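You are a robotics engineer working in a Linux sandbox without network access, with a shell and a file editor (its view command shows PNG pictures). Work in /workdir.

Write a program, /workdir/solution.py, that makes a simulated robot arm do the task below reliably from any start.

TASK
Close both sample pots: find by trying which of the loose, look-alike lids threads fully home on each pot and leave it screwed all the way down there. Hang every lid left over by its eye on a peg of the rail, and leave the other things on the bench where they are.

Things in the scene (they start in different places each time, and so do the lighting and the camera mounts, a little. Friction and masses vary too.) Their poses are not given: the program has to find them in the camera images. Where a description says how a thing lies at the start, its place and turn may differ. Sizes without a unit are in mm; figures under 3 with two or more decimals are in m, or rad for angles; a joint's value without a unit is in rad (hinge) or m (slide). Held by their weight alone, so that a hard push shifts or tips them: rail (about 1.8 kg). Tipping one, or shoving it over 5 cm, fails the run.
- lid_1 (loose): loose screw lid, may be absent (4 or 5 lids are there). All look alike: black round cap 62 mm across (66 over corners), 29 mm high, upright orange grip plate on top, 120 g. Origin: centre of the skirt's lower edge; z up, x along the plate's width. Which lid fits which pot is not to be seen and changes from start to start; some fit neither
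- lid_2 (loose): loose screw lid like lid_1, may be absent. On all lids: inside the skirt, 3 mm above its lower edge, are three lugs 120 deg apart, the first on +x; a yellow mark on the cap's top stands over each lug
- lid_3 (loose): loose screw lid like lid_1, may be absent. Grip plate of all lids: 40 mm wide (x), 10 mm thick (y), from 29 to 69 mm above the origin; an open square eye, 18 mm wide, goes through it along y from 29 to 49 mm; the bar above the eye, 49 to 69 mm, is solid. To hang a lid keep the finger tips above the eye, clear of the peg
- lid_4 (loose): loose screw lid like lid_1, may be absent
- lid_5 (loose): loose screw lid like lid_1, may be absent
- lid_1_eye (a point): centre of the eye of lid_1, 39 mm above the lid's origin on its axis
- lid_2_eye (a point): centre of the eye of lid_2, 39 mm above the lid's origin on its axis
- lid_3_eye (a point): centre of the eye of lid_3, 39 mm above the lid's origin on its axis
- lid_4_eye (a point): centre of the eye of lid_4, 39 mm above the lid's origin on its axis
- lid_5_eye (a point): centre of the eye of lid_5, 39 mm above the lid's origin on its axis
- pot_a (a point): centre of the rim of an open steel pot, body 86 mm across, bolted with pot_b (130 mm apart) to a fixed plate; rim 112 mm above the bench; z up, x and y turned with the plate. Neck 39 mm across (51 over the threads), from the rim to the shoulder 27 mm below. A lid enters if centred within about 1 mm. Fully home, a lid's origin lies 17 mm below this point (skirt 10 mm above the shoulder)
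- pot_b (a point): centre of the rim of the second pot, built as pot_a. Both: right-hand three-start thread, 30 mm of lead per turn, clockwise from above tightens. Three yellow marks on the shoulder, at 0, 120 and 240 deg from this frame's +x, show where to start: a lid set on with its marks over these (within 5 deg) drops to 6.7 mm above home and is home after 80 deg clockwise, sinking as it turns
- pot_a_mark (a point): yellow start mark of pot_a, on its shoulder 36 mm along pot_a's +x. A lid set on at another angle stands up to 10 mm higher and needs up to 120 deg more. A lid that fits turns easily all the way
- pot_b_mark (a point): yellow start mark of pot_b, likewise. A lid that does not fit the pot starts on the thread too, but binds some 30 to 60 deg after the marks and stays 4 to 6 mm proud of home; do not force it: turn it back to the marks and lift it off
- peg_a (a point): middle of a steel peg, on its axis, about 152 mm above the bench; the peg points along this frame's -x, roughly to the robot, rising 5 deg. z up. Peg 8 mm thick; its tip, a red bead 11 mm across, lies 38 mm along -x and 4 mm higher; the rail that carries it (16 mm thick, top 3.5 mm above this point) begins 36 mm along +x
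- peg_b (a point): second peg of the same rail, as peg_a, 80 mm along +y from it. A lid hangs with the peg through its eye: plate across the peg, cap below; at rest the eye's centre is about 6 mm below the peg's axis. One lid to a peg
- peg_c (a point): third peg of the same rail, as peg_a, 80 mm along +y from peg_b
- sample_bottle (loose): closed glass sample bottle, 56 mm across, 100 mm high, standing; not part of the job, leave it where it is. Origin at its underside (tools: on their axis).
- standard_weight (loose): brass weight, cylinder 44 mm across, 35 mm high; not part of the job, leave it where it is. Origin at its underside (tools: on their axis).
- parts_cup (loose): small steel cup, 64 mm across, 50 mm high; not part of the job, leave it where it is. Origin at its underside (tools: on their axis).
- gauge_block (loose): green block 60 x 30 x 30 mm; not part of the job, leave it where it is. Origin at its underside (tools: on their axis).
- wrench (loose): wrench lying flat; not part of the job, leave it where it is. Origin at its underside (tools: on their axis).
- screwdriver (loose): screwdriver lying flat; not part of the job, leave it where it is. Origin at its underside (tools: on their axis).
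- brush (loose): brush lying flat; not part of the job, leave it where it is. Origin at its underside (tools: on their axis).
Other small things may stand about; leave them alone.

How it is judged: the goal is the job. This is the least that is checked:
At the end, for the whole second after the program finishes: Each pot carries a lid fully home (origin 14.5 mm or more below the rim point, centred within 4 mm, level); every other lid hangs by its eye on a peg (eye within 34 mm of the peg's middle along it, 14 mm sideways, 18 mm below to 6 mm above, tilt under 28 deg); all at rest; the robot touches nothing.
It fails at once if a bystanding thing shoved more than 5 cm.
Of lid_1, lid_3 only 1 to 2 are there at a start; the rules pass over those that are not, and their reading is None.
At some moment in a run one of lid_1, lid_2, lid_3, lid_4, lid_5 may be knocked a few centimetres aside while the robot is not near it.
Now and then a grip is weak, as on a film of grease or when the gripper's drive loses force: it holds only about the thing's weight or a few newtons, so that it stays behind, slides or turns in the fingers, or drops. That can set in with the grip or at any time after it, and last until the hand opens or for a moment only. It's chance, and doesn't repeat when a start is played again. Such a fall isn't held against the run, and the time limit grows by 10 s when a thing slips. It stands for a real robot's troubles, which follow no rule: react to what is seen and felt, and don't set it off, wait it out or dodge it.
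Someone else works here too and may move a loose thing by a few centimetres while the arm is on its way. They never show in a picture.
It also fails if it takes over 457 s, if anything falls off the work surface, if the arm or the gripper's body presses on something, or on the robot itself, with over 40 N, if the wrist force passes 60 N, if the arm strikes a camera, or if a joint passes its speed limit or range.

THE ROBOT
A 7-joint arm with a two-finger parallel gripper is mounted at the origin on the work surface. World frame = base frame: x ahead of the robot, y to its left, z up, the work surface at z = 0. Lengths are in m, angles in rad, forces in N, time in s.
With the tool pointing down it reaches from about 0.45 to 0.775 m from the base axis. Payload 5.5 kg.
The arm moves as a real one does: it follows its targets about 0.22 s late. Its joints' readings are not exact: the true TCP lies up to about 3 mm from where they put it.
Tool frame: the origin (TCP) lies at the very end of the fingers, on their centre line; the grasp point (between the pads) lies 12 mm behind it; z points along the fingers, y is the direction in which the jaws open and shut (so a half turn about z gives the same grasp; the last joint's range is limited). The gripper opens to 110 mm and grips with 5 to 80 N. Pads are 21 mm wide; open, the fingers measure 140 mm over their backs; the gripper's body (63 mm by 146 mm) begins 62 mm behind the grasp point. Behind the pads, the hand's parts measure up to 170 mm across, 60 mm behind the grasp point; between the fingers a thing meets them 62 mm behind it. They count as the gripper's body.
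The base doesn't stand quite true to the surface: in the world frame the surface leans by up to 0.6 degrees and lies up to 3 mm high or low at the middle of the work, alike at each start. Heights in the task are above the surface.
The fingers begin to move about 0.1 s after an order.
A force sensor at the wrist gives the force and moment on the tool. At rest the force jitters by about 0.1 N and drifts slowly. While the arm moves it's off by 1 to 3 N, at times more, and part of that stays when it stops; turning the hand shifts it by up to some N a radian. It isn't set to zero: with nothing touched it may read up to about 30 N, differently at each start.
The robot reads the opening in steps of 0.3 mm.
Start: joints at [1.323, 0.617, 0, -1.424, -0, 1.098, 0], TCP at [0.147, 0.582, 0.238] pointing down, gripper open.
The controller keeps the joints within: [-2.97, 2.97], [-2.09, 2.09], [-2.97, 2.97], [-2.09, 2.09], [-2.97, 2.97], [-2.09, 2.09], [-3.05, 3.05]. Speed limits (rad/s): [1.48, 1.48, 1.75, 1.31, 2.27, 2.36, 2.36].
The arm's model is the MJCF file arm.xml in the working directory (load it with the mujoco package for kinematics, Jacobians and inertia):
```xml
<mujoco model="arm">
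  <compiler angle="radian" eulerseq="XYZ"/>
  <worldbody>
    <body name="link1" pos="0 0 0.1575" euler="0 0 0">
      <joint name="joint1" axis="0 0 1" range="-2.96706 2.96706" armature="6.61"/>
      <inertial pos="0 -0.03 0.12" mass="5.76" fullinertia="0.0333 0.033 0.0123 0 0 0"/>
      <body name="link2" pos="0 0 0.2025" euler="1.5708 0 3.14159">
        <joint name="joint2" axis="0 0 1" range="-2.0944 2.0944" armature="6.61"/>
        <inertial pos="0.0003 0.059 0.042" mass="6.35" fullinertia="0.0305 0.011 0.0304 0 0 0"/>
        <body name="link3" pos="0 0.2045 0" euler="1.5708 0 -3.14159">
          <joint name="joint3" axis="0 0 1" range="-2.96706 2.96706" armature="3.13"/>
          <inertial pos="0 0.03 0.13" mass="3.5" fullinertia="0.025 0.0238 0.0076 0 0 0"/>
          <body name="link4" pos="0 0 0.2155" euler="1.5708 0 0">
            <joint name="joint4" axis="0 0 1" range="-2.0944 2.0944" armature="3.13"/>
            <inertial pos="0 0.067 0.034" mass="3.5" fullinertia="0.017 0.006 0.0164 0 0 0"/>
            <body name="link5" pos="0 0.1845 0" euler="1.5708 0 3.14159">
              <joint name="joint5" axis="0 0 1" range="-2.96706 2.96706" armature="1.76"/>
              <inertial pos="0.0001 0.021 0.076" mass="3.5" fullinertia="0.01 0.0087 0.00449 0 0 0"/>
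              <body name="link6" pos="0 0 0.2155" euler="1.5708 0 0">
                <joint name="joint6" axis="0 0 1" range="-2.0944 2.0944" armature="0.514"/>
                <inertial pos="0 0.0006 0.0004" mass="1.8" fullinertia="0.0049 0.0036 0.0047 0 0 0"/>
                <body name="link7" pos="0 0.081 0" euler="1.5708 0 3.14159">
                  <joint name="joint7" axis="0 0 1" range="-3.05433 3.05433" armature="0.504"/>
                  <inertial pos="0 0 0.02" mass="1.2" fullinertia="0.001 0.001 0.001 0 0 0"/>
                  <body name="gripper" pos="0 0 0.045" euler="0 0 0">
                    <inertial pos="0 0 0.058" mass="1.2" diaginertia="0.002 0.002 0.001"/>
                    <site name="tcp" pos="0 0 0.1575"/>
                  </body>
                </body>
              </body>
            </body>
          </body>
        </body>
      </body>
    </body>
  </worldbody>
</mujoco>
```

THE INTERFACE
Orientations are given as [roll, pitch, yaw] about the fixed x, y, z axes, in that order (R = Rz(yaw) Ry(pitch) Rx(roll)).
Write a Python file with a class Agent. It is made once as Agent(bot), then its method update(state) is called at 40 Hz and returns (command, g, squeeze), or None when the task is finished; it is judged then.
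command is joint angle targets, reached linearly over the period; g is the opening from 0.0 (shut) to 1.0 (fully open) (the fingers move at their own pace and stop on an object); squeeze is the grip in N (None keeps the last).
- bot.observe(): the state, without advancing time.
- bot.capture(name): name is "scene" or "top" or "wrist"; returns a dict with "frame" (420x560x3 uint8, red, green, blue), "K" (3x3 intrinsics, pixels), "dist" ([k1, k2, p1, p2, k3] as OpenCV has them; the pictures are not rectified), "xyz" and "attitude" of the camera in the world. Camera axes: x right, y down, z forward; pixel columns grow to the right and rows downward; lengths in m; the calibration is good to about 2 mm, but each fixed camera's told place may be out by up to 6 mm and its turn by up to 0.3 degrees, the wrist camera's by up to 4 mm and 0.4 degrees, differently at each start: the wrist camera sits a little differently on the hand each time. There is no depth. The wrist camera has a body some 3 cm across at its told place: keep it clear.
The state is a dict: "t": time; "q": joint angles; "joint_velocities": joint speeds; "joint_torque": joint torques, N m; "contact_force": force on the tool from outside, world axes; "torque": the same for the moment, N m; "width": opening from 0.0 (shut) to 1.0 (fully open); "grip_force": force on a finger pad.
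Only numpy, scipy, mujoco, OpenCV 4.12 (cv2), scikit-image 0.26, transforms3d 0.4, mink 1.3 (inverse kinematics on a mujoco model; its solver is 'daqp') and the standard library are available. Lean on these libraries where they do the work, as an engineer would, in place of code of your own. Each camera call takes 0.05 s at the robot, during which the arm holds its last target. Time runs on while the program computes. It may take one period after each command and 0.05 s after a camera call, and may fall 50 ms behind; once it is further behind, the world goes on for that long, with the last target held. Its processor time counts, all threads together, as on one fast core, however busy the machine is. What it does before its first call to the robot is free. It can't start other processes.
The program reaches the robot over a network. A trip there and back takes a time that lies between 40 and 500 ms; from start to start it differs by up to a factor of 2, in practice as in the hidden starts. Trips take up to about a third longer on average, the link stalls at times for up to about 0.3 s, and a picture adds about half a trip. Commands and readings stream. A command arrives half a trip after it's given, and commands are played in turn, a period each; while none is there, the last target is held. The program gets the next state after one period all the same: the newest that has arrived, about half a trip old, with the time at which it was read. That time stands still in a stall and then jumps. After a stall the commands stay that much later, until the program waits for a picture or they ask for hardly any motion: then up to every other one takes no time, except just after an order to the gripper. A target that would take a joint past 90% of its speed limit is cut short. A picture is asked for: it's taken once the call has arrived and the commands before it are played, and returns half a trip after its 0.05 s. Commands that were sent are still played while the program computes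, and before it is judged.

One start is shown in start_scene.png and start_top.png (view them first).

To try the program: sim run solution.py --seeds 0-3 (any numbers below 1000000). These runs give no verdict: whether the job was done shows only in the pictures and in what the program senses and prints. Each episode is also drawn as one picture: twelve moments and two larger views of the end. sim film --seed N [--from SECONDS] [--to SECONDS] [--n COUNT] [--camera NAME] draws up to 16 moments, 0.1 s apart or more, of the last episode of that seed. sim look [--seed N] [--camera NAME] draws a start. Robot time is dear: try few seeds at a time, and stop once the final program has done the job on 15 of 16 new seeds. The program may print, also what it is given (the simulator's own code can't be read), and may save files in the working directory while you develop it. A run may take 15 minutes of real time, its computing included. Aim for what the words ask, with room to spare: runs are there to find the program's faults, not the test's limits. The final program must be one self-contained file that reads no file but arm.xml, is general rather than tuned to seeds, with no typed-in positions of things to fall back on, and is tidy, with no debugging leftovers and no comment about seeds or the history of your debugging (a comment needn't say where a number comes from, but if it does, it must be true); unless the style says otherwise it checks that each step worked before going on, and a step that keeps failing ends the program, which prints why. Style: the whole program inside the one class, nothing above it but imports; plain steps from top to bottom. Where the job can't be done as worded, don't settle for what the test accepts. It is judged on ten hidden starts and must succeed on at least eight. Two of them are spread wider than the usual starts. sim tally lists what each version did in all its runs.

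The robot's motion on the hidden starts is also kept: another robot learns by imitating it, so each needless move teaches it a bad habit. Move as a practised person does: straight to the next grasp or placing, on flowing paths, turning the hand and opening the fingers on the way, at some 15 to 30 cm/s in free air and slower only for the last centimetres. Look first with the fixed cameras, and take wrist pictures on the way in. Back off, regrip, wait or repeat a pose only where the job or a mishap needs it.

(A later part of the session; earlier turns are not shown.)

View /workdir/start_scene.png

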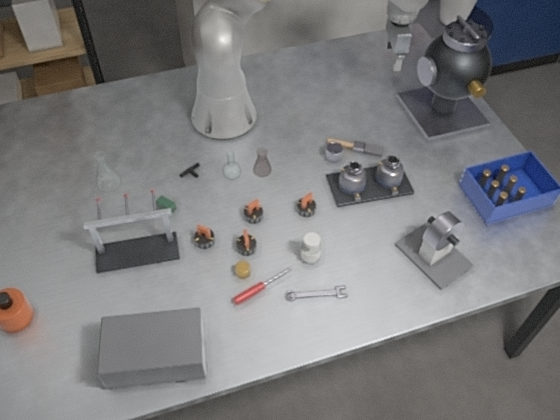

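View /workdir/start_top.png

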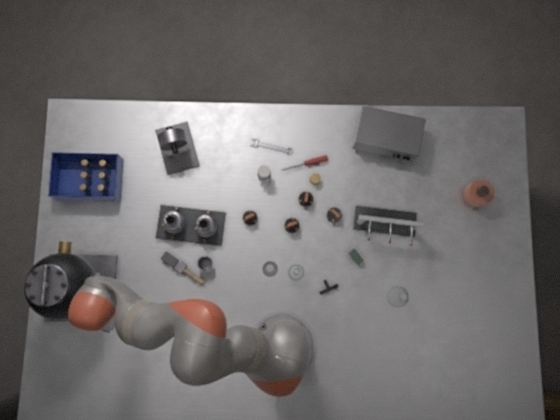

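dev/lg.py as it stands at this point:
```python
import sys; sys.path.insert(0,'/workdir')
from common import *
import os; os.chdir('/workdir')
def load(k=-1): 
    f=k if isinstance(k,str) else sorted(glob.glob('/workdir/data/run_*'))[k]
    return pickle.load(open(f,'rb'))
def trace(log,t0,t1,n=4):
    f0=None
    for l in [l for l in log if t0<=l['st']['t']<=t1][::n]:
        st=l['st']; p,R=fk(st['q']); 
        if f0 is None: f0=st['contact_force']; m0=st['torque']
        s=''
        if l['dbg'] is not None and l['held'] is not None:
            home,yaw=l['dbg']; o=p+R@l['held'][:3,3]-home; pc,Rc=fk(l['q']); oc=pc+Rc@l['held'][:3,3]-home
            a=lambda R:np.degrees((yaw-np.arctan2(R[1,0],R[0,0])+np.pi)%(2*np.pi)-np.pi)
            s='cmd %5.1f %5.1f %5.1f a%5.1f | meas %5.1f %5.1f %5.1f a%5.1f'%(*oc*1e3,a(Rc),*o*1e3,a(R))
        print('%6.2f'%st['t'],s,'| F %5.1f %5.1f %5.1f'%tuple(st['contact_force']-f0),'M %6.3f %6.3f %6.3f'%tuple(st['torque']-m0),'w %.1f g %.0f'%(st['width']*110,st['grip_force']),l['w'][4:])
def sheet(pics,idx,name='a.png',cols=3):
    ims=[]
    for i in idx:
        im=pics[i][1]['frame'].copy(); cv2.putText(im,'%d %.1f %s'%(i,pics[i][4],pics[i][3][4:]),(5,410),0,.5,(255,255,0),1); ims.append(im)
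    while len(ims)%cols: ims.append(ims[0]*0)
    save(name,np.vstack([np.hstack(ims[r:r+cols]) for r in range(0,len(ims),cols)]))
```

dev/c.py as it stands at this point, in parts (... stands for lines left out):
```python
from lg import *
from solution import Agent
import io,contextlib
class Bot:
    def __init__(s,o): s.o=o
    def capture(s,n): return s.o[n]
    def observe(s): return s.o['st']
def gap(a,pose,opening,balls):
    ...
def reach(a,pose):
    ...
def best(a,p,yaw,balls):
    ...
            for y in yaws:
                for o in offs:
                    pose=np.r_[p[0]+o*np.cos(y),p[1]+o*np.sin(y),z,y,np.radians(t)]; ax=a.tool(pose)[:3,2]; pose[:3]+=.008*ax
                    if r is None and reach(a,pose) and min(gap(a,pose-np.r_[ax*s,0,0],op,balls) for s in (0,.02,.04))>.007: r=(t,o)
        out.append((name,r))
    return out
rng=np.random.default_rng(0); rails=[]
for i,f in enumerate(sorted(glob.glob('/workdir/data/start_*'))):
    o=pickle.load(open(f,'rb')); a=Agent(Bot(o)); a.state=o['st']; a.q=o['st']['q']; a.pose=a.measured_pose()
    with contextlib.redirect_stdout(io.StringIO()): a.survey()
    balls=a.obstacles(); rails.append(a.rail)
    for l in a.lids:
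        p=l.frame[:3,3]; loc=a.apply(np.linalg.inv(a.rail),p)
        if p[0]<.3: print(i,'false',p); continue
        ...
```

```bash
cd /workdir; cat > solution.py <<'E'
from types import SimpleNamespace

import cv2
import mink
import mujoco
import numpy as np
from scipy import ndimage
from scipy.optimize import least_squares
from scipy.spatial.transform import Rotation


class Agent:
    """Closes two pots with the lids that fit them and hangs the other lids on the rail.

    The steps are generators that yield once a control period. A "frame" is a 4x4 transform. A hand
    "pose" is [x, y, z, yaw, tilt]: fingers down, turned by yaw, leaning by tilt about the jaw axis.
    """

    class Failed(Exception):
        """The job can't go on."""

    class Mishap(Exception):
        """A step went wrong; the lid has to be found and picked up afresh."""

    # Arm and hand.
    DT = 0.025
    FAST, NEAR, TURN = 0.26, 0.09, 1.7  # m/s in free air, m/s close to things, rad/s
    JOINT_SPEED = np.array([1.48, 1.48, 1.75, 1.31, 2.27, 2.36, 2.36])
    STROKE, OPEN = 0.110, 0.040
    FIRM, LIGHT = 30.0, 16.0  # N; in the light grip a lid slides before the wrist is overloaded
    CRUISE = 0.135  # height that clears the things standing about

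    # Lid, pots and rail, each in its own frame.
    THIRDS = np.radians([0, 120, 240])
    SPOKES = np.c_[np.cos(THIRDS), np.sin(THIRDS), np.zeros(3)]
    GRIP_Z, EYE_Z = 0.052, 0.039
    PLATE = np.array([[x, y, z] for x in (-0.02, 0.02) for y in (-0.005, 0.005) for z in (0.029, 0.069)])
    LID_MARKS = 0.0256 * SPOKES + [0, 0, 0.030]
    RIMS = np.array([[0, -0.065, 0], [0, 0.065, 0]])
    POT_MARKS = (RIMS[:, None] + 0.0368 * SPOKES + [0, 0, -0.027]).reshape(6, 3)
    HOME, SEAT, LEAD = 0.017, 0.0067, 0.030 / (2 * np.pi)  # below the rim, above home, m/rad
    PEGS = np.array([[0, -0.08, 0], [0, 0, 0], [0, 0.08, 0]])
    PEG_RISE = np.tan(np.radians(5))
    BEADS = PEGS + [-0.038, 0, 0.0035]

    # Plan view of the bench that the top camera's picture is laid on.
    CELL = 0.004
    GRID = np.stack(np.meshgrid(np.arange(0.15, 0.92, CELL), np.arange(-0.72, 0.72, CELL), indexing="ij"), -1)
    RADIUS = np.linalg.norm(GRID, axis=2)

    def __init__(self, bot):
        self.bot = bot
        model = mujoco.MjModel.from_xml_path("arm.xml")
        self.arm = mink.Configuration(model)
        self.reach = mink.FrameTask("tcp", "site", position_cost=1.0, orientation_cost=0.3)
        self.elbow_up = mink.PostureTask(model, cost=[0, 0, 0.02, 0, 0, 0, 0])
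        self.elbow_up.set_target(np.zeros(7))
        self.limits = [mink.ConfigurationLimit(model, min_distance_from_limits=0.005)]
        self.opening, self.squeeze = self.STROKE, self.FIRM
        self.held = None  # frame of the lid in the hand
        self.camera_fix = np.eye(4)  # true place of the wrist camera, seen from its told place
        self.mark_views, self.bead_views = [], []
        self.open_pots, self.free_pegs = [0, 1], [0, 1, 2]
        self.steps = self.job()

    def update(self, state):
        self.state = state
        try:
            next(self.steps)
        except StopIteration:
            return None
        except self.Failed as why:
            print("Stopped:", why)
            return None
        return self.q, self.opening / self.STROKE, self.squeeze

    # ------------------------------------------------------------------ the job

    def job(self):
        self.q, self.pose = self.state["q"].copy(), self.measured_pose()
        self.survey()
        yield from self.look_at_pots()
        while self.lids:
            lid = min(self.lids, key=self.rank)
            try:
                yield from self.pick(lid)
                yield from self.put_away(lid)
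                self.lids = self.others(lid)
            except self.Mishap as what:
                print(f"{self.state['t']:.0f} s: {what}")
                lid.mishaps += 1
                if lid.mishaps > 5:
                    raise self.Failed(f"one lid keeps going wrong ({what})")
                yield from self.let_go(lid)
        if self.open_pots:
            raise self.Failed("no lid was found that fits the open pot")
        print("Done: both pots are closed and the other lids hang on the rail.")

    def rank(self, lid):
        """Finish the lid in hand, then any that hung lids would shut in, then the nearest to the pots."""
        x, y, _ = self.apply(np.linalg.inv(self.rail), lid.frame[:3, 3])
        under_pegs = abs(x) < 0.11 and abs(y) < 0.10
        return -lid.mishaps, not under_pegs, np.linalg.norm(lid.frame[:2, 3] - self.stand[:2, 3])

    def others(self, lid):
        return [other for other in self.lids if other is not lid]

    def look_at_pots(self):
        """On the way to the first lid, see which way round the pots' marks lie."""
        yaw = self.nearest_yaw(self.stand[:3, 3], [self.yaw_of(self.stand) + np.radians(170)])
        self.opening = self.OPEN
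        yield from self.move((np.r_[self.stand[:2, 3] + 0.045 * self.heading(yaw), 0.2, yaw, 0], self.FAST))
        view = self.snap("wrist")
        self.stand = max([self.stand, self.stand @ self.frame(yaw=np.pi)],
                         key=lambda stand: len(self.pair_up(view, view.pot_marks, self.apply(stand, self.POT_MARKS), 0.03)))
        if self.refine_pots(view, 0.03) < 3:
            raise self.Failed("the marks on the pots are not to be seen")
        self.rail[2, 3] = self.bench() + 0.152

    def put_away(self, lid):
        """Try the lid on each open pot, the nearer first; hang it up if it fits none."""
        untried = [pot for pot in self.open_pots if pot not in lid.tried]
        for pot in sorted(untried, key=lambda pot: np.linalg.norm(self.rim(pot) - self.pose[:3])):
            yaw = yield from self.bring_to(pot)
            seat = yield from self.set_on(pot, yaw)
            turned, height = yield from self.screw_down(pot, yaw, seat)
            if turned > np.radians(85):
                yield from self.release(self.OPEN)
                self.open_pots.remove(pot)
                return
            lid.tried.append(pot)
            yield from self.lift_off(pot, yaw, seat, height)
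        yield from self.hang(lid)

    # ------------------------------------------------------------------ picking up

    def pick(self, lid):
        yield from self.look_at(lid)
        if self.grasp_pose(lid) is None:
            yield from self.move_out(lid)
            yield from self.look_at(lid)
        grasp = self.grasp_pose(lid)
        if grasp is None:
            raise self.Mishap("there is no room for the hand at the lid")
        yield from self.move((grasp + [0, 0, 0.045, 0, 0], 0.15), (grasp, self.NEAR))
        yield from self.grip(lid, 0.010)
        pot = self.pot_under(lid.frame[:3, 3])
        if pot is not None:
            turned = (self.yaw_of(self.stand) - self.yaw_of(lid.frame) + 0.1) % self.THIRDS[1] - 0.1
            marks = grasp + [0, 0, turned * self.LEAD + 0.0005, turned, 0]
            self.squeeze = self.LIGHT
            yield from self.move((marks, 0.005), (marks + [0, 0, 0.001, 0, 0], 0.005), (marks + [0, 0, 0.04, 0, 0], 0.05))
            self.squeeze = self.FIRM

    def look_at(self, lid):
        """Come in over the lid and locate it with the wrist camera."""
        self.opening = self.OPEN
        for height in (0.145, 0.24):
            spot = lid.frame[:3, 3]
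            grasp = self.grasp_pose(lid)
            if grasp is None:
                grasp = next(self.side_grasps(lid), (self.pose,))[0]
            yield from self.travel(np.r_[spot[:2] + 0.015 * self.heading(grasp[3]), spot[2] + height, grasp[3], 0])
            view = self.snap("wrist")
            self.refine_pots(view, 0.008)
            self.refine_rail(view)
            if self.find_lid(view, lid):
                return
        raise self.Mishap("the lid is not where it was expected")

    def grasp_pose(self, lid):
        """Pose that takes the plate from straight above, or None if the hand has no room there."""
        centre = self.apply(lid.frame, [0, 0, self.GRIP_Z])
        turn = 0 if self.pot_under(lid.frame[:3, 3]) is None else -2.1
        yaws = self.yaws_in_range(centre, self.yaw_of(lid.frame) + np.array([0, np.pi]), turn)
        balls = self.obstacles(but=lid)
        for yaw in yaws if lid.frame[2, 2] > 0.9 else []:
            pose = np.r_[centre[:2] + 0.0015 * self.heading(yaw), centre[2], yaw, 0]
            if self.clear([pose, pose + [0, 0, 0.13, 0, 0]], self.OPEN, balls, np.linalg.inv(self.tool(pose)) @ lid.frame):
                return pose
        return None

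    def side_grasps(self, lid):
        """Other grasps (pose, width of the lid there) that the hand has room for, the most upright first."""
        balls, centre = self.obstacles(but=lid), self.apply(lid.frame, [0, 0, 0.058])
        for tilt in np.radians([0, 10, -10, 20, -20, 30, -30, 40, -40, 50, -50]):
            for across, width in ((0, 0.010), (np.pi / 2, 0.040)):
                for yaw in self.yaws_in_range(centre, self.yaw_of(lid.frame) + across + np.array([0, np.pi])):
                    pose = self.backed(np.r_[centre, yaw, tilt], -0.010)
                    if self.clear([pose, self.backed(pose, 0.13)], width + 0.025, balls):
                        yield pose, width

    def plan_move_out(self, lid):
        balls, spots = self.obstacles(but=lid), self.free_spots(lid, lid.frame[:2, 3])
        for grasp, width in self.side_grasps(lid):
            held = np.linalg.inv(self.tool(grasp)) @ lid.frame
            for spot in spots[:25]:
                place = grasp + np.r_[spot - lid.frame[:2, 3], 0.001, 0, 0]
                carry = [grasp, self.backed(grasp, 0.06), self.backed(place, 0.06), place]
                if self.clear(carry, width, balls, held) and self.clear([place, self.backed(place, 0.09)], width + 0.025, balls):
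                    if self.solvable([self.backed(grasp, 0.13), *carry]):
                        return carry, width
        raise self.Failed("no grasp reaches a lid that the hand can't take from above")

    def move_out(self, lid):
        """Take a lid that can't be gripped from above and stand it on free bench nearby."""
        (grasp, lifted, over, place), width = self.plan_move_out(lid)
        self.opening = width + 0.025
        above = self.backed(grasp, 0.13)
        yield from self.move((np.r_[above[:2], max(above[2], self.pose[2]), above[3:]], 0.18), (above, 0.15), (lifted, 0.12), (grasp, self.NEAR))
        yield from self.grip(lid, width)
        yield from self.move((lifted, 0.12), (over, 0.18), (self.backed(place, 0.015), 0.12), (place, 0.04))
        yield from self.wait(0.2)
        lid.frame = self.tool(place) @ self.held
        yield from self.release(width + 0.025, 0.09)

    def grip(self, lid, width):
        yield from self.wait(0.2)
        self.opening, self.squeeze = 0.0, self.FIRM
        for _ in range(60):
            yield
            if self.state["grip_force"] > 0.5 * self.FIRM or self.width() < 0.005:
                break
        if abs(self.width() - width) > 0.002:
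            yield from self.wait(0.3)
        if abs(self.width() - width) > 0.002:
            yield from self.release(width + 0.03)
            raise self.Mishap("the fingers did not close on the lid")
        self.held = np.linalg.inv(self.tool(self.pose)) @ lid.frame

    def release(self, opening, back=0.055):
        """Open the fingers and draw the hand back along them."""
        self.opening, self.held = opening, None
        yield from self.wait(0.1)
        yield from self.move((self.backed(self.pose, back), 0.18))

    # ------------------------------------------------------------------ trying a lid on a pot

    def bring_to(self, pot):
        """Carry the lid over the pot, camera ahead, looking at both on the way. Returns the yaw at the marks."""
        def mark_yaws():
            return self.yaw_of(self.stand) + self.THIRDS - self.yaw_of(self.tool(np.zeros(5)) @ self.held)

        back = (self.pose[:3] - self.rim(pot))[:2]
        yaws = self.yaws_in_range(self.rim(pot), mark_yaws(), 2.3)
        yaw = max(yaws, key=lambda yaw: self.heading(yaw) @ back)
        yield from self.travel(self.on_pot(pot, 0.045, yaw), short=min(0.09, 0.7 * np.linalg.norm(back)))
        view = self.snap("wrist")
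        self.refine_pots(view, 0.008)
        self.check_hold(view)
        yaw = self.nearest_yaw(self.rim(pot), mark_yaws())
        self.squeeze = self.LIGHT
        yield from self.travel(self.on_pot(pot, 0.045, yaw), (self.on_pot(pot, 0.034, yaw), 0.05), (self.on_pot(pot, 0.022, yaw), 0.03), speed=0.17)
        return yaw

    def set_on(self, pot, yaw):
        """Lower the lid until it is felt on the thread. Returns its height above home there."""
        self.dbg = (self.rim(pot) - [0, 0, self.HOME], yaw)
        height = 0.022
        self.tare()
        while self.force()[2] < 4.5:
            if self.height_on(pot) > 0.0205:
                self.tare()
            if self.height_on(pot) < 0.003:
                raise self.Mishap("the lid slid in the fingers as it was set on")
            height = max(height - (0.011 if height > 0.0095 else 0.003) * self.DT, 0.002)
            yield from self.step(self.on_pot(pot, height, yaw))
        seat = self.height_on(pot) + self.force()[2] / 30e3
        print('seat', round(seat * 1e3, 1), self.force())
        if seat > 0.011:
            yield from self.move((self.on_pot(pot, 0.04, yaw), 0.06))
            raise self.Mishap("the lid did not enter")
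        return seat

    def screw_down(self, pot, yaw, seat):
        """Turn clockwise, sinking with the thread, until the lid is tight. Returns the angle and height."""
        turn, height, bottomed = 0.0, seat + 0.0006, False
        while abs(self.torque()[2]) < 0.15 or turn < 0.35:
            turned = yaw - self.measured_pose()[3]
            if self.width() > 0.012:
                raise self.Mishap("the lid turned in the fingers")
            if turned > np.radians(125):
                raise self.Mishap("the lid does not come tight")
            if not bottomed and turned > 0.05 and self.force()[2] > 5:
                bottomed, height = True, self.height_on(pot) + 0.0003
                print('bottomed', np.degrees([turn, turned]), round(height * 1e3, 1))
            stride = np.radians(14 if bottomed else 28) * self.DT
            turn = min(turn + stride, np.radians(127))
            if not bottomed:
                height = seat + 0.0006 - turn * self.LEAD
            yield from self.step(self.on_pot(pot, height, yaw - turn))
        turned = yaw - self.measured_pose()[3]
        print('tight', np.degrees([turn, turned]), round((self.height_on(pot) - seat + self.SEAT) * 1e3, 1), self.force())
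        return turned, height

    def lift_off(self, pot, yaw, seat, height):
        """Turn back to the marks, rising with the thread, and lift the lid off."""
        start = yaw - self.pose[3]
        periods = int(start / np.radians(55) / self.DT) + 8
        for share in np.linspace(0, 1, periods):
            turn = start * (1 + np.cos(np.pi * share)) / 2
            yield from self.step(self.on_pot(pot, max(height, seat + 0.001 - turn * self.LEAD), yaw - turn))
        yield from self.wait(0.15)
        yield from self.move((self.on_pot(pot, 0.016, yaw), 0.03), (self.on_pot(pot, 0.045, yaw), 0.10))
        self.squeeze = self.FIRM

    def on_pot(self, pot, height, yaw):
        return self.carry_pose(self.rim(pot) + [0, 0, height - self.HOME], yaw)

    def height_on(self, pot):
        return (self.tool(self.measured_pose()) @ self.held)[2, 3] - self.rim(pot)[2] + self.HOME

    def rim(self, pot):
        return self.apply(self.stand, self.RIMS[pot])

    def pot_under(self, spot):
        return next((pot for pot in self.open_pots if np.linalg.norm(spot - self.rim(pot)) < 0.028), None)

    def bench(self):
        return self.stand[2, 3] - 0.112

    # ------------------------------------------------------------------ hanging a lid

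    def hang(self, lid):
        if not self.free_pegs:
            raise self.Failed("a lid fits no open pot and all pegs are taken")
        pegs = self.apply(self.rail, self.PEGS)
        waiting = [other.frame[:3, 3] for other in self.others(lid)]
        peg = max(self.free_pegs, key=lambda peg: min([np.linalg.norm(pegs[peg] - spot) for spot in waiting], default=-np.linalg.norm(pegs[peg] - self.pose[:3])))
        sides = [np.pi / 2, -np.pi / 2] if peg == 1 or len(self.free_pegs) < 3 else [np.pi / 2 * (peg - 1)]

        def threaded(along, up=0.0):
            """Pose with the eye at a place along the peg."""
            eye = self.apply(self.rail, self.PEGS[peg] + [along, 0, up - self.PEG_RISE * along])
            return self.carry_pose(eye - [0, 0, self.EYE_Z], self.nearest_yaw(eye, self.yaw_of(self.rail) + np.array(sides)))

        yield from self.travel(threaded(-0.105))
        view = self.snap("wrist")
        if not self.refine_rail(view):
            raise self.Mishap("the pegs are not to be seen")
        self.check_hold(view)
        self.tare()
        for pose in self.path((threaded(-0.088), 0.07), (threaded(-0.052), 0.07), (threaded(-0.030), 0.03), (threaded(-0.010), 0.045), (threaded(-0.010, -0.004), 0.02)):
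            if np.linalg.norm(self.force()) > 6:
                yield from self.move((threaded(-0.105), 0.08))
                raise self.Mishap("the lid bumped into the peg")
            yield from self.step(pose)
        yield from self.wait(0.15)
        lid.frame = self.tool(self.pose) @ self.held
        yield from self.release(0.024, 0.06)
        view, eye = self.snap("wrist"), self.apply(lid.frame, [0, 0, self.EYE_Z])
        if not any(size > 300 and np.linalg.norm(spot - eye) < 0.025 for spot, size in (self.locate(view, blob, eye[2] + 0.015) for blob in view.plates)):
            lid.frame[2, 3] = self.bench()
            raise self.Mishap("the lid did not stay on the peg")
        self.free_pegs.remove(peg)

    # ------------------------------------------------------------------ after a mishap

    def let_go(self, lid):
        """Free the hand and note where to look for the lid."""
        if self.held is None:
            return
        lid.frame = self.tool(self.measured_pose()) @ self.held
        origin = lid.frame[:3, 3]
        if self.width() < 0.005:
            self.held = None
            below = [pot for pot in self.open_pots if np.linalg.norm((origin - self.rim(pot))[:2]) < 0.02]
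            lid.frame = self.frame([*origin[:2], self.rim(below[0])[2] - 0.01 if below else self.bench()], yaw=self.yaw_of(lid.frame))
            return
        if self.pot_under((self.tool(self.pose) @ self.held)[:3, 3] - [0, 0, -0.01]) is None:
            try:
                spot = self.free_spots(lid, origin[:2])[0]
                place = self.carry_pose(np.r_[spot, self.bench() + 0.001], self.pose[3])
                self.squeeze = self.LIGHT
                yield from self.travel(place + [0, 0, self.CRUISE, 0, 0], (place + [0, 0, 0.02, 0, 0], 0.18), (place, 0.025))
                yield from self.wait(0.2)
            except self.Mishap:
                yield from self.let_go(lid)
                return
            lid.frame = self.frame(np.r_[spot, self.bench()], yaw=self.yaw_of(lid.frame))
        yield from self.release(self.OPEN)

    def free_spots(self, lid, near):
        """Places on the bench where a lid can stand and be gripped from above, the nearest first."""
        spots = self.GRID[::3, ::3][((self.room > 0.044) & (abs(self.RADIUS - 0.59) < 0.14))[::3, ::3]]
        balls = self.obstacles(but=lid)
        apart = np.linalg.norm(spots[:, None] - balls[:, :2], axis=2) - balls[:, 3]
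        spots = spots[(apart > np.where(balls[:, 2] > 0.1, 0.09, 0.055)).all(1)]
        if not len(spots):
            raise self.Failed("there is no free place on the bench to set a lid down")
        return spots[np.argsort(np.linalg.norm(spots - near, axis=1))]

    # ------------------------------------------------------------------ room for the hand

    def obstacles(self, but=None):
        """Pots, rail and lids as balls [x, y, z, radius]."""
        def lid_balls(frame):
            return [np.r_[self.apply(frame, [0, 0, 0.012]), 0.034], np.r_[self.apply(frame, [0, 0, 0.05]), 0.028]]

        balls = []
        for pot in range(2):
            balls += [np.r_[self.rim(pot) - [0, 0, depth], 0.046] for depth in (0.044, 0.08)]
            if pot not in self.open_pots:
                balls += lid_balls(self.frame(self.rim(pot) - [0, 0, self.HOME]))
        for peg, middle in enumerate(self.PEGS):
            balls += [np.r_[self.apply(self.rail, middle + [x, 0, -self.PEG_RISE * x]), 0.006] for x in np.arange(-0.038, 0.04, 0.008)]
            if peg not in self.free_pegs:
                balls += lid_balls(self.rail @ self.frame(middle + [-0.01, 0, -0.045]))
        balls += [np.r_[self.apply(self.rail, [0.044, y, -0.004]), 0.011] for y in np.arange(-0.115, 0.116, 0.01)]
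        balls += [np.r_[self.apply(self.rail, [0.05, y, -z]), 0.014] for y in (-0.105, 0.105) for z in np.arange(0.02, 0.15, 0.02)]
        for lid in self.others(but) if but else []:
            balls += lid_balls(lid.frame)
        return np.array(balls)

    def clear(self, poses, opening, balls, held=None):
        """Whether hand and held lid pass through the poses within reach and without touching a ball."""
        back = opening / 2 + 0.02
        parts = np.array([[[-0.013, -back, -0.074], [0.013, back, 0]],  # fingers
                          [[-0.032, -0.074, -0.16], [0.032, 0.074, -0.072]],  # body
                          [[-0.085, -0.003, -0.156], [0, 0.034, -0.12]],  # camera
                          [[-0.065, -0.065, -0.36], [0.065, 0.065, -0.16]]])  # wrist
        for start, end in zip(poses, poses[1:]):
            for pose in np.linspace(start, end, int(np.linalg.norm(end[:3] - start[:3]) / 0.015 + abs(end - start)[3:].max() / 0.15) + 2):
                hand = self.tool(pose)
                if not 0.415 < np.linalg.norm(self.apply(hand, [0, 0, -0.2835]) - [0, 0, 0.36]) < 0.81:  # wrist from shoulder
                    return False
                centres = ((balls[:, :3] - hand[:3, 3]) @ hand[:3, :3])[:, None]
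                gaps = np.linalg.norm(centres - np.clip(centres, parts[:, 0], parts[:, 1]), axis=2)
                if held is not None:
                    gaps = np.c_[gaps, np.linalg.norm(centres[:, 0] - self.apply(held, [0, 0, 0.015]), axis=1) - 0.033]
                if (gaps - balls[:, 3:]).min() < 0.008:
                    return False
        return True

    def solvable(self, poses):
        q = self.q
        for start, end in zip([self.pose, *poses], poses):
            for pose in np.linspace(start, end, 6)[1:]:
                q = self.solve(pose, q, 4)
                if np.linalg.norm(self.reach.compute_error(self.arm)) > 0.003:
                    return False
        return True

    # ------------------------------------------------------------------ moving

    def travel(self, goal, *then, short=0.0, speed=FAST):
        """Go to the goal over whatever is in between, and on through the legs `then`; or stop `short` of it."""
        balls, share = self.obstacles(), np.linspace(0, 1, 41)
        line = self.pose + share[:, None] * (goal - self.pose)
        apart = np.linalg.norm(line[:, None, :2] - balls[:, :2], axis=2) - balls[:, 3]
        tops = balls[:, 2] + balls[:, 3] + 0.022
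        hanging = 0 if self.held is None else self.held[2, 3]
        need = np.maximum(np.where(apart < 0.045, tops + hanging, 0), np.where(apart < 0.095, tops - 0.072, 0)).max(1)
        need = np.maximum(need, min(goal[2], self.CRUISE + hanging))
        need[[0, -1]] = np.maximum(need[[0, -1]], [self.pose[2], goal[2]])
        corners = [0]
        while corners[-1] < 40:  # a string pulled taut over the heights needed
            i = corners[-1]
            corners.append(40 - np.argmax(np.round((need[i + 1:] - need[i]) / (share[i + 1:] - share[i]), 6)[::-1]))
        last = max(1, round(40 * (1 - short / max(np.linalg.norm((goal - self.pose)[:2]), 1e-6))))
        line[:, 2] = np.interp(share, share[corners], need[corners])
        line[:last + 1, 3:] = np.linspace(self.pose[3:], goal[3:], last + 1)
        yield from self.move(*[(line[i], speed) for i in corners if i < last], (line[last], speed), *then)

    def path(self, *legs):
        """A pose for each period along the legs (pose, speed), with the corners and ends eased."""
        poses, times = [self.pose], [0.0]
        for pose, speed in legs:
            change = pose - poses[-1]
            poses.append(pose)
            times.append(times[-1] + max(np.linalg.norm(change[:3]) / speed, abs(change[3]) / self.TURN, abs(change[4]) / 0.7, 1e-4))
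        window = np.hanning(17) / np.hanning(17).sum()
        clock = np.arange(-14, times[-1] / self.DT + 15) * self.DT
        return np.transpose([np.convolve(np.interp(clock, times, values), window, "valid") for values in np.transpose(poses)])

    def move(self, *legs):
        for pose in self.path(*legs):
            yield from self.step(pose)

    def step(self, pose):
        if self.held is not None and self.width() < 0.005:
            raise self.Mishap("the lid slipped out of the fingers")
        start, goal = self.q, self.solve(pose, self.q, 2)
        periods = max(1, int(np.ceil(np.max(abs(goal - start) / (0.85 * self.JOINT_SPEED * self.DT)))))
        self.pose = pose
        for self.q in np.linspace(start, goal, periods + 1)[1:]:
            yield

    def wait(self, seconds):
        for _ in range(round(seconds / self.DT)):
            yield

    def solve(self, pose, q, rounds):
        self.arm.update(q)
        self.reach.set_target(mink.SE3.from_matrix(self.tool(pose)))
        for _ in range(rounds):
            self.arm.integrate_inplace(mink.solve_ik(self.arm, [self.reach, self.elbow_up], 1.0, "daqp", 1e-6, limits=self.limits), 1.0)
        return self.arm.q.copy()

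    def yaws_in_range(self, spot, yaws, turn=0.0):
        """Those of the yaws that the last joint reaches, also after a clockwise turn; the nearest first."""
        yaws = (np.asarray(yaws)[:, None] + 2 * np.pi * np.arange(-2, 3)).ravel()
        joint7 = np.pi + np.arctan2(spot[1], spot[0]) - yaws
        return sorted(yaws[(abs(joint7) < 2.95) & (abs(joint7 + turn) < 2.95)], key=lambda yaw: abs(yaw - self.pose[3]))

    def nearest_yaw(self, spot, yaws):
        return self.yaws_in_range(spot, yaws)[0]

    def carry_pose(self, spot, yaw):
        """Pose that holds the lid upright with its origin at the spot."""
        pose = np.r_[0, 0, 0, yaw, np.arctan2(self.held[0, 2], -self.held[2, 2])]
        pose[:3] = spot - self.tool(pose)[:3, :3] @ self.held[:3, 3]
        return pose

    def backed(self, pose, distance):
        return pose - np.r_[distance * self.tool(pose)[:3, 2], 0, 0]

    # ------------------------------------------------------------------ feeling

    def measured_pose(self):
        q = self.state["q"]
        self.arm.update(q)
        hand = self.arm.get_transform_frame_to_world("tcp", "site").as_matrix()
        rough = np.pi + q[0] - q[6]
        return np.r_[hand[:3, 3], rough + (self.yaw_of(hand) - rough + np.pi) % (2 * np.pi) - np.pi, np.arcsin(hand[2, 0])]

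    def width(self):
        return self.state["width"] * self.STROKE

    def tare(self):
        self.unloaded = self.state

    def force(self):
        return self.state["contact_force"] - self.unloaded["contact_force"]

    def torque(self):
        return self.state["torque"] - self.unloaded["torque"]

    # ------------------------------------------------------------------ the top camera

    def survey(self):
        """Find pots, rail and lids, and the free parts of the bench."""
        self.mount = np.linalg.inv(self.tool(self.pose)) @ self.snap("wrist").told
        view, box, ring = self.snap("top"), self.box, self.ring
        r, g, _ = cv2.split(view.rgb)
        light, red = np.log(view.rgb.mean(2) + 10), np.clip((r - g) / (r + 10), 0, 1)
        bench, allowed = self.plan_view(view, light, 0.01), abs(self.RADIUS - 0.6) < 0.22

        def best(name, height, layers, yaws):
            score, yaw = self.match(layers, np.radians(yaws), 0.19)
            cell = np.unravel_index(np.argmax(score * allowed), score.shape)
            if score[cell] < 0.5:
                raise self.Failed(f"the top camera does not see the {name}")
            return self.frame([*self.GRID[cell], height], yaw=yaw[cell])

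        # Two dark mouths in bright shoulders, on a dark plate.
        self.stand = best("pots", 0.112, [
            (bench, lambda x, y: (box(x, y, 0.082, 0.148) & ~box(x, y, 0.072, 0.138), box(x, y, 0.066, 0.132) & ring(x, abs(y) - 0.065, 0.055, 1))),
            (self.plan_view(view, light, 0.1), lambda x, y: (ring(x, abs(y) - 0.065, 0.024, 0.04), ring(x, abs(y) - 0.065, 0, 0.014))),
        ], np.arange(-90, 90, 5))
        # A bright bar over a dark foot, with three red beads before it.
        allowed &= np.linalg.norm(self.GRID - self.stand[:2, 3], axis=2) > 0.15
        self.rail = best("rail", 0.152, [
            (bench, lambda x, y: (box(x - 0.062, y, 0.066, 0.14) & ~box(x - 0.062, y, 0.054, 0.128), box(x - 0.062, y, 0.047, 0.12))),
            (self.plan_view(view, light, 0.155), lambda x, y: (box(x - 0.044, y, 0.007, 0.11), box(x - 0.044, y, 0.024, 0.11) & (abs(x - 0.044) > 0.012))),
            (self.plan_view(view, 5 * red, 0.156), lambda x, y: (ring(x + 0.038, np.minimum(abs(y), abs(abs(y) - 0.08)), 0, 0.007), box(x + 0.038, y, 0.02, 0.1))),
        ], np.arange(-76, 77, 4))
        self.lids = self.standing_lids(view)
        smooth = cv2.GaussianBlur(self.plan_view(view, np.log(view.rgb + 10), 0.02), (0, 0), 1.0)
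        clutter = cv2.morphologyEx(smooth, cv2.MORPH_GRADIENT, np.ones((3, 3))).max(2) > 0.09
        for lid in self.lids:
            clutter &= np.linalg.norm(self.GRID - lid.frame[:2, 3], axis=2) > 0.052
        self.room = ndimage.distance_transform_edt(~clutter) * self.CELL

    def standing_lids(self, view):
        """Orange bars across dark discs."""
        box, ring, yaws = self.box, self.ring, np.radians(np.arange(-90, 90, 10))
        r, g, b = cv2.split(view.rgb)
        light = self.plan_view(view, np.log(view.rgb.mean(2) + 10), 0.025)
        disc, _ = self.match([(light, lambda x, y: (ring(x, y, 0.038, 0.05), ring(x, y, 0, 0.029) & (abs(y) > 0.011)))], yaws, 0.052)
        bar, yaw = self.match([(self.plan_view(view, np.log(r + 10), 0.066), lambda x, y: (box(x, y, 0.02, 0.005), box(x, y, 0.016, 0.018) & (abs(y) > 0.009)))], yaws, 0.03)
        red, yellow = (cv2.GaussianBlur(self.plan_view(view, colour / (r + 10), 0.055), (0, 0), 2) for colour in (r - g, g - b))
        orange = (red > 0.06) & (yellow > 0.15 * red) & (yellow < 0.75 * red)
        score = (disc + bar) * (orange & (bar > 0.2) & (disc > 0.25) & (abs(self.RADIUS - 0.58) < 0.24) & (self.GRID[..., 0] > 0.22))
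        cells = np.argwhere((score == ndimage.maximum_filter(score, 21)) & (score > 0.6))
        return [SimpleNamespace(frame=self.frame([*self.GRID[i, j], 0], yaw=yaw[i, j]), tried=[], mishaps=0) for i, j in cells]

    def plan_view(self, view, image, height):
        pixels = self.project(view, np.dstack([self.GRID, np.full_like(self.RADIUS, height)]))
        return cv2.remap(image, pixels.astype(np.float32), None, cv2.INTER_LINEAR, borderMode=cv2.BORDER_REPLICATE)

    def match(self, layers, yaws, size):
        """Best score and yaw at each cell. A layer is an image and a pattern of its high and low regions."""
        cells = round(size / self.CELL)
        u, v = self.CELL * np.mgrid[-cells:cells + 1, -cells:cells + 1]
        scores = np.zeros((len(yaws), *self.RADIUS.shape), np.float32)
        for score, yaw in zip(scores, yaws):
            for image, pattern in layers:
                high, low = pattern(np.cos(yaw) * u + np.sin(yaw) * v, np.cos(yaw) * v - np.sin(yaw) * u)
                score += cv2.filter2D(image, -1, (high / high.sum() - low / low.sum()).astype(np.float32))
        return scores.max(0), yaws[scores.argmax(0)]

    @staticmethod
    def box(x, y, half_x, half_y):
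        return (abs(x) < half_x) & (abs(y) < half_y)

    @staticmethod
    def ring(x, y, inner, outer):
        return (np.hypot(x, y) >= inner) & (np.hypot(x, y) < outer)

    # ------------------------------------------------------------------ the wrist camera

    def refine_pots(self, view, reach):
        """Fit the pots' frame and the camera's seat on the hand to all marks seen so far."""
        marks, lens = self.apply(self.stand, self.POT_MARKS), self.camera(view)[:3, 3]
        at_rim = marks + (lens - marks) * 0.027 / (lens - marks)[:, 2:]
        past_neck = np.linalg.norm((at_rim - self.apply(self.stand, self.RIMS).repeat(3, 0))[:, :2], axis=1) > 0.029
        pairs = [(j, blob) for j, blob in self.pair_up(view, view.pot_marks, marks, reach) if past_neck[j] and j // 3 in self.open_pots]
        if len(pairs) < 2:
            return 0
        self.mark_views = self.mark_views[:4] + self.mark_views[4:][-4:] + [self.sighting(view, self.POT_MARKS, pairs)]

        def misfit(x):
            stand, fix = self.frame(x[:3], *x[3:6]), self.frame(x[6:9], *x[9:])
            errors = [(self.project(old, self.apply(stand, points), old.told @ fix) - pixels).ravel() / (0.3 if old is view else 0.5)
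                      for old, points, pixels in self.mark_views]
            return np.r_[np.concatenate(errors), (x[2] - 0.112) / 0.005, x[3:5] / 0.006, x[6:9] / 0.003, x[9:] / 0.006]

        fit = least_squares(misfit, np.r_[self.unframe(self.stand), self.unframe(self.camera_fix)], loss="soft_l1", x_scale=0.003, ftol=1e-4)
        x = fit.x
        self.stand, self.camera_fix = self.frame(x[:3], *x[3:6]), self.frame(x[6:9], *x[9:])
        print('pots', [j for j, _ in pairs], (x * 1e3).round(1), (fit.fun[-9 - 2 * len(pairs):-9] * .3).round(1))
        return len(pairs)

    def refine_rail(self, view):
        """Fit the rail's frame to the beads, above all to those in this view. Returns whether any is seen."""
        pairs = self.pair_up(view, view.beads, self.apply(self.rail, self.BEADS), 0.035, (70, 135))
        if not pairs:
            return False
        self.bead_views = self.bead_views[-3:] + [self.sighting(view, self.BEADS, pairs)]
        start = self.unframe(self.rail)[[0, 1, 2, 5]]

        def misfit(x):
            errors = [(self.project(old, self.apply(self.frame(x[:3], yaw=x[3]), points)) - pixels).ravel() / (0.5 if old is view else 3)
                      for old, points, pixels in self.bead_views]
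            return np.r_[np.concatenate(errors), (x[2] - start[2]) / 0.002, (x[3] - start[3]) / 0.03]

        x = least_squares(misfit, start, loss="soft_l1", x_scale=0.003, ftol=1e-4).x
        print('rail', [(j, round(self.locate(view, b, x[2])[1])) for j, b in pairs], x * 1e3, (x - start) * 1e3)
        self.rail = self.frame(x[:3], yaw=x[3])
        return True

    def find_lid(self, view, lid):
        """Locate the lid near where it is expected. Returns whether it was found."""
        floor = lid.frame[2, 3] if self.pot_under(lid.frame[:3, 3]) is not None else self.bench()
        spots = [spot for spot, size in (self.locate(view, blob, floor + 0.055) for blob in view.plates) if 200 < size < 2500]
        spots = [spot for spot in spots if all(np.linalg.norm(spot[:2] - other.frame[:2, 3]) > 0.025 for other in self.others(lid))]
        for spot in sorted(spots, key=lambda spot: np.linalg.norm(spot[:2] - lid.frame[:2, 3]))[:2]:
            outline = self.outline(view, spot)
            guess = min((self.frame([*spot[:2], floor], yaw=yaw) for yaw in np.arange(12) * np.pi / 12), key=lambda guess: abs(self.outside(view, outline, guess)).mean())
            slack = [0.02, 0.02, 0.0015, 0.005, 0.005, 1.0]
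            rough = self.fit_lid(view, outline, [], guess, slack)
            options = [(self.pair_up(view, view.marks, self.apply(option, self.LID_MARKS), 0.006), option) for option in (rough, rough @ self.frame(yaw=np.pi))]
            pairs, rough = max(options, key=lambda option: len(option[0]))
            found = self.fit_lid(view, outline, pairs, self.frame([*rough[:2, 3], floor], yaw=self.yaw_of(rough)), slack)
            miss = np.median(abs(self.outside(view, outline, found)))
            print('lid', self.unframe(found) * 1e3, (found - lid.frame)[:3, 3] * 1e3, len(pairs), round(miss, 2))
            if pairs and miss < 1.5:
                lid.frame = found
                return True
        return False

    def outline(self, view, spot):
        """Points round the orange plate at the spot."""
        near = [blob.pixels for blob in view.plates if np.linalg.norm(self.locate(view, blob, spot[2])[0] - spot) < 0.025]
        hull = cv2.convexHull(np.vstack(near).astype(np.float32))[:, 0]
        hull = np.r_[hull, hull[:1]]
        length = np.r_[0, np.cumsum(np.linalg.norm(np.diff(hull, axis=0), axis=1))]
        return np.transpose([np.interp(np.linspace(0, length[-1], 48, endpoint=False), length, side) for side in hull.T])

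    def outside(self, view, outline, frame):
        """How many pixels each outline point lies outside the plate of a lid with this frame."""
        corners = self.project(view, self.apply(frame, self.PLATE))
        corners = corners[cv2.convexHull(corners.astype(np.float32), returnPoints=False)[:, 0]]
        edges = np.roll(corners, -1, 0) - corners
        normals = edges[:, ::-1] * [1, -1] / np.linalg.norm(edges, axis=1, keepdims=True)
        return np.max(outline @ normals.T - (corners * normals).sum(1), axis=1)

    def fit_lid(self, view, outline, pairs, guess, slack):
        _, marks, pixels = self.sighting(view, self.LID_MARKS, pairs)

        def misfit(x):
            frame = self.nudged(guess, x)
            return np.r_[self.outside(view, outline, frame) / 3, (self.project(view, self.apply(frame, marks)) - pixels).ravel() / 0.4, x / slack]

        return self.nudged(guess, least_squares(misfit, np.zeros(6), loss="soft_l1", x_scale=[0.001] * 3 + [0.03] * 3, ftol=1e-3).x)

    def check_hold(self, view):
        """Measure how the lid sits in the hand, from its marks and the two ends of the plate's top."""
        hand = view.told @ np.linalg.inv(self.mount)
        guess = hand @ self.held
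        pairs = self.pair_up(view, view.marks, self.apply(guess, self.LID_MARKS), 0.008, (34, 64))
        pairs = [(j, blob) for j, blob in pairs if self.apply(self.held, self.LID_MARKS[j])[0] < 0]
        if not pairs:
            raise self.Mishap("the lid is not in its place in the hand")
        _, marks, pixels = self.sighting(view, self.LID_MARKS, pairs)
        shift = (pixels - self.project(view, self.apply(guess, marks))).mean(0)
        ends = np.array([[-0.02, 0, 0.069], [0.02, 0, 0.069]]) * [np.sign(self.held[0, 0]), 1, 1]
        near, far = self.project(view, self.apply(guess, ends)) + shift
        rows = np.arange(round(near[1]) - 12, round(far[1]) + 16)
        columns = np.interp(rows, [near[1], far[1]], [near[0], far[0]]).round().astype(int)
        strip = view.rgb[rows[:, None], columns[:, None] + np.arange(-6, 7)].mean(1)
        red = strip[:, 0] - strip[:, 1]
        tail = np.flatnonzero(red > 0.08 * (strip[:, 0] + 20)).max(initial=8)
        far_row = rows[np.flatnonzero(red[:tail + 2] > 0.5 * red[tail - 7:tail - 3].mean()).max(initial=0)] + 0.5
        jump = np.linalg.norm(np.log(strip[2:25] + 10) - np.log(strip[:23] + 10), axis=1)
        near_row = rows[1 + np.argmax(jump)]

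        def moved(x):
            return self.nudged(guess, [x[0], x[1], x[2], 0, x[3], 0])

        def misfit(x):
            rows = self.project(view, self.apply(moved(x), ends))[:, 1]
            return np.r_[(self.project(view, self.apply(moved(x), marks)) - pixels).ravel() / 0.3, (rows - [near_row, far_row]) / [100, 0.7], x / [0.002, 0.003, 0.0008, 0.02]]

        fit = least_squares(misfit, np.zeros(4), loss="soft_l1", x_scale=[0.001] * 3 + [0.02], ftol=1e-4)
        self.held = np.linalg.inv(hand) @ moved(fit.x)
        x, _, z = self.apply(self.held, [0, 0, self.GRIP_Z])
        pitch = np.arcsin(self.held[0, 2])
        print('hold', self.apply(self.held, [0, 0, self.GRIP_Z]) * 1e3, 'pitch %.1f' % np.degrees(pitch), (fit.fun[:-6] * .3).round(1), 'near %.1f (%.2f) far %.1f' % (fit.fun[-6] * 100, jump.max(), fit.fun[-5] * .7))
        if abs(x) > 0.007 or abs(z) > 0.003 or abs(pitch) > np.radians(4):
            raise self.Mishap("the lid has shifted in the fingers")

    # ------------------------------------------------------------------ pictures

    def snap(self, name):
        """An undistorted, white-balanced picture, with the coloured patches in it."""
        shot = self.bot.capture(name)
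        self.state = self.bot.observe()
        rgb = cv2.undistort(shot["frame"].astype(np.float32), shot["K"], shot["dist"])
        lit = rgb[::4, ::4].reshape(-1, 3)
        lit = lit[(lit.min(1) > 20) & (lit.max(1) < 240)]
        rgb /= np.median(lit / lit.mean(1, keepdims=True), axis=0)
        view = SimpleNamespace(rgb=rgb, K=shot["K"], told=self.frame(shot["xyz"], *shot["attitude"]), wrist=name == "wrist")
        if view.wrist:
            r, g, b = cv2.split(cv2.GaussianBlur(rgb, (0, 0), 0.6))
            red, yellow = r - g, g - b
            unlike_brass = yellow - 1.8 * abs(red)
            view.pot_marks = self.blobs(unlike_brass, unlike_brass > 0.04 * (g + 40))
            view.marks = self.blobs(yellow - 0.45 * red, yellow - 1.2 * abs(red) > 0.04 * (g + 40))
            view.beads = self.blobs(red, (red > 0.15 * (r + 20)) & (yellow < 0.2 * red))
            view.plates = self.blobs(red, (red > 0.11 * (r + 20)) & (yellow > 0.2 * red) & (yellow < red))
        return view

    @staticmethod
    def blobs(strength, gate):
        """Patches within the gate, cut at half their strength, with sub-pixel centres."""
        peak = np.maximum(cv2.dilate(strength, np.ones((7, 7))), 1)
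        labels, _ = ndimage.label(gate & (strength > 0.5 * peak))
        cover = np.clip(2 * strength / peak - 0.5, 0, 1)
        found = []
        for index, box in enumerate(ndimage.find_objects(labels), 1):
            box = tuple(slice(max(side.start - 1, 0), side.stop + 1) for side in box)
            inside = (labels[box] == index).astype(np.uint8)
            if inside.sum() >= 15:
                corner, weight = np.array([box[1].start, box[0].start]), cover[box] * cv2.dilate(inside, np.ones((3, 3)))
                found.append(SimpleNamespace(centre=corner + ndimage.center_of_mass(weight)[::-1], area=weight.sum(), pixels=corner + np.argwhere(inside)[:, ::-1]))
        return found

    def camera(self, view):
        return view.told @ self.camera_fix if view.wrist else view.told

    def project(self, view, points, camera=None):
        camera = self.camera(view) if camera is None else camera
        rays = (points - camera[:3, 3]) @ camera[:3, :3] @ view.K.T
        return rays[..., :2] / rays[..., 2:]

    def locate(self, view, blob, height):
        """Place and size (mm2) of a patch, if it lies at this height."""
        camera = self.camera(view)
        ray = camera[:3, :3] @ np.linalg.solve(view.K, np.r_[blob.centre, 1])
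        depth = (height - camera[2, 3]) / ray[2]
        return camera[:3, 3] + depth * ray, blob.area * (1e3 * depth / view.K[0, 0]) ** 2

    def pair_up(self, view, blobs, points, reach, sizes=(38, 64)):
        """Pairs (index of point, patch) under the common shift, within reach, that pairs the most."""
        located = [(blob, *self.locate(view, blob, points[:, 2].mean())) for blob in blobs]
        located = [(blob, spot) for blob, spot, size in located if sizes[0] < size < sizes[1]]
        shifts = np.reshape([spot for _, spot in located], (-1, 1, 3))[..., :2] - points[:, :2]
        best = []
        for shift in sorted(shifts[np.linalg.norm(shifts, axis=2) < reach], key=np.linalg.norm):
            miss = np.linalg.norm(shifts - shift, axis=2)
            best = max(best, [(j, located[i][0]) for j, i in enumerate(miss.argmin(0)) if miss[i, j] < min(reach, 0.011)], key=len)
        return best

    @staticmethod
    def sighting(view, points, pairs):
        return view, points[[j for j, _ in pairs]], np.reshape([blob.centre for _, blob in pairs], (-1, 2))

    # ------------------------------------------------------------------ frames

    @staticmethod
    def frame(xyz=(0, 0, 0), roll=0.0, pitch=0.0, yaw=0.0):
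        matrix = np.eye(4)
        matrix[:3, :3], matrix[:3, 3] = Rotation.from_euler("xyz", [roll, pitch, yaw]).as_matrix(), xyz
        return matrix

    @staticmethod
    def unframe(frame):
        return np.r_[frame[:3, 3], Rotation.from_matrix(frame[:3, :3]).as_euler("xyz")]

    def tool(self, pose):
        return self.frame(pose[:3], np.pi, -pose[4], pose[3])

    def nudged(self, frame, change):
        """A lid's frame, shifted and turned about the middle of its bar."""
        nudge, pivot = self.frame(change[:3], *change[3:]), np.array([0, 0, 0.06])
        nudge[:3, 3] += pivot - nudge[:3, :3] @ pivot
        return frame @ nudge

    @staticmethod
    def apply(frame, points):
        return np.asarray(points) @ frame[:3, :3].T + frame[:3, 3]

    @staticmethod
    def yaw_of(frame):
        return np.arctan2(frame[1, 0], frame[0, 0])

    @staticmethod
    def heading(yaw):
        return np.array([np.cos(yaw), np.sin(yaw)])
E
cd dev; cat > c.py <<'E'
from lg import *
from solution import Agent
import time
class Bot:
    def __init__(s,o): s.o=o
    def capture(s,n): return s.o[n]
    def observe(s): return s.o['st']
tiles=[]
for i,f in enumerate(sorted(glob.glob('/workdir/data/start_*'))):
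    o=pickle.load(open(f,'rb')); a=Agent(Bot(o)); a.state=o['st']; a.q=o['st']['q']; a.pose=a.measured_pose(); a.survey()
    print(i,len(a.lids))
    im=np.clip(a.plan_view(a.snap('top'),a.snap('top').rgb,.02),0,255).astype('u1'); im[a.room==0,2]=255; im[a.room>.044,1]=200
    for l in sorted(a.lids,key=a.rank):
        if a.grasp_pose(l) is None:
            a.pose=np.r_[l.frame[:2,3],.18,np.pi,0]; a.q=a.solve(a.pose,np.array([0,.6,0,-1.4,0,1.1,0]),30); t=time.process_time()
            try: c,w=a.plan_move_out(l); print('   ',l.frame[:2,3],'w',w,'tilt',np.degrees(c[0][4]),'shift',(c[3]-c[0])[:2],round(time.process_time()-t,2))
            except Exception as e: print('   ',l.frame[:2,3],e,time.process_time()-t)
        a.lids=a.others(l)
    if i in (1,3,5,7,11,14,17,20,21): tiles.append(cv2.resize(im[::-1,::-1][20:170,50:310],None,fx=2,fy=2))
save('a.png',np.vstack([np.hstack(tiles[r*3:r*3+3]) for r in range(3)]))
a.held=np.linalg.inv(a.tool(np.r_[0,0,.052,1,.1])); print(a.carry_pose(np.zeros(3),1))
E
python c.py
```

View /workdir/pics/a.png

```text
0 4
1 4
    [ 0.502 -0.176] w 0.01 tilt 40.0 shift [0.056 0.092] 0.02
2 4
3 5
    [ 0.558 -0.268] w 0.01 tilt 50.0 shift [-0.072  0.016] 0.02
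4 4
5 4
    [ 0.438 -0.244] w 0.04 tilt 40.0 shift [-0.072 -0.056] 0.02
6 4
    [ 0.502 -0.184] w 0.04 tilt 10.0 shift [-0.016  0.052] 0.01
7 4
    [ 0.622 -0.084] w 0.04 tilt 10.0 shift [-0.016  0.048] 0.02
8 4
    [ 0.586 -0.076] w 0.04 tilt 10.0 shift [-0.004  0.112] 0.02
9 4
10 5
    [ 0.514 -0.208] w 0.04 tilt 0.0 shift [-0.064  0.016] 0.01
11 5
12 4
13 4
14 4
15 5
16 5
    [ 0.598 -0.096] w 0.04 tilt 0.0 shift [-0.064  0.072] 0.01
    [ 0.51  -0.144] w 0.04 tilt 0.0 shift [0.    0.108] 0.01
17 5
    [ 0.554 -0.068] w 0.04 tilt 0.0 shift [-0.02   0.032] 0.02
18 4
19 4
20 5
21 4
22 4
23 4
[0.    0.    0.052 1.    0.1  ]
```

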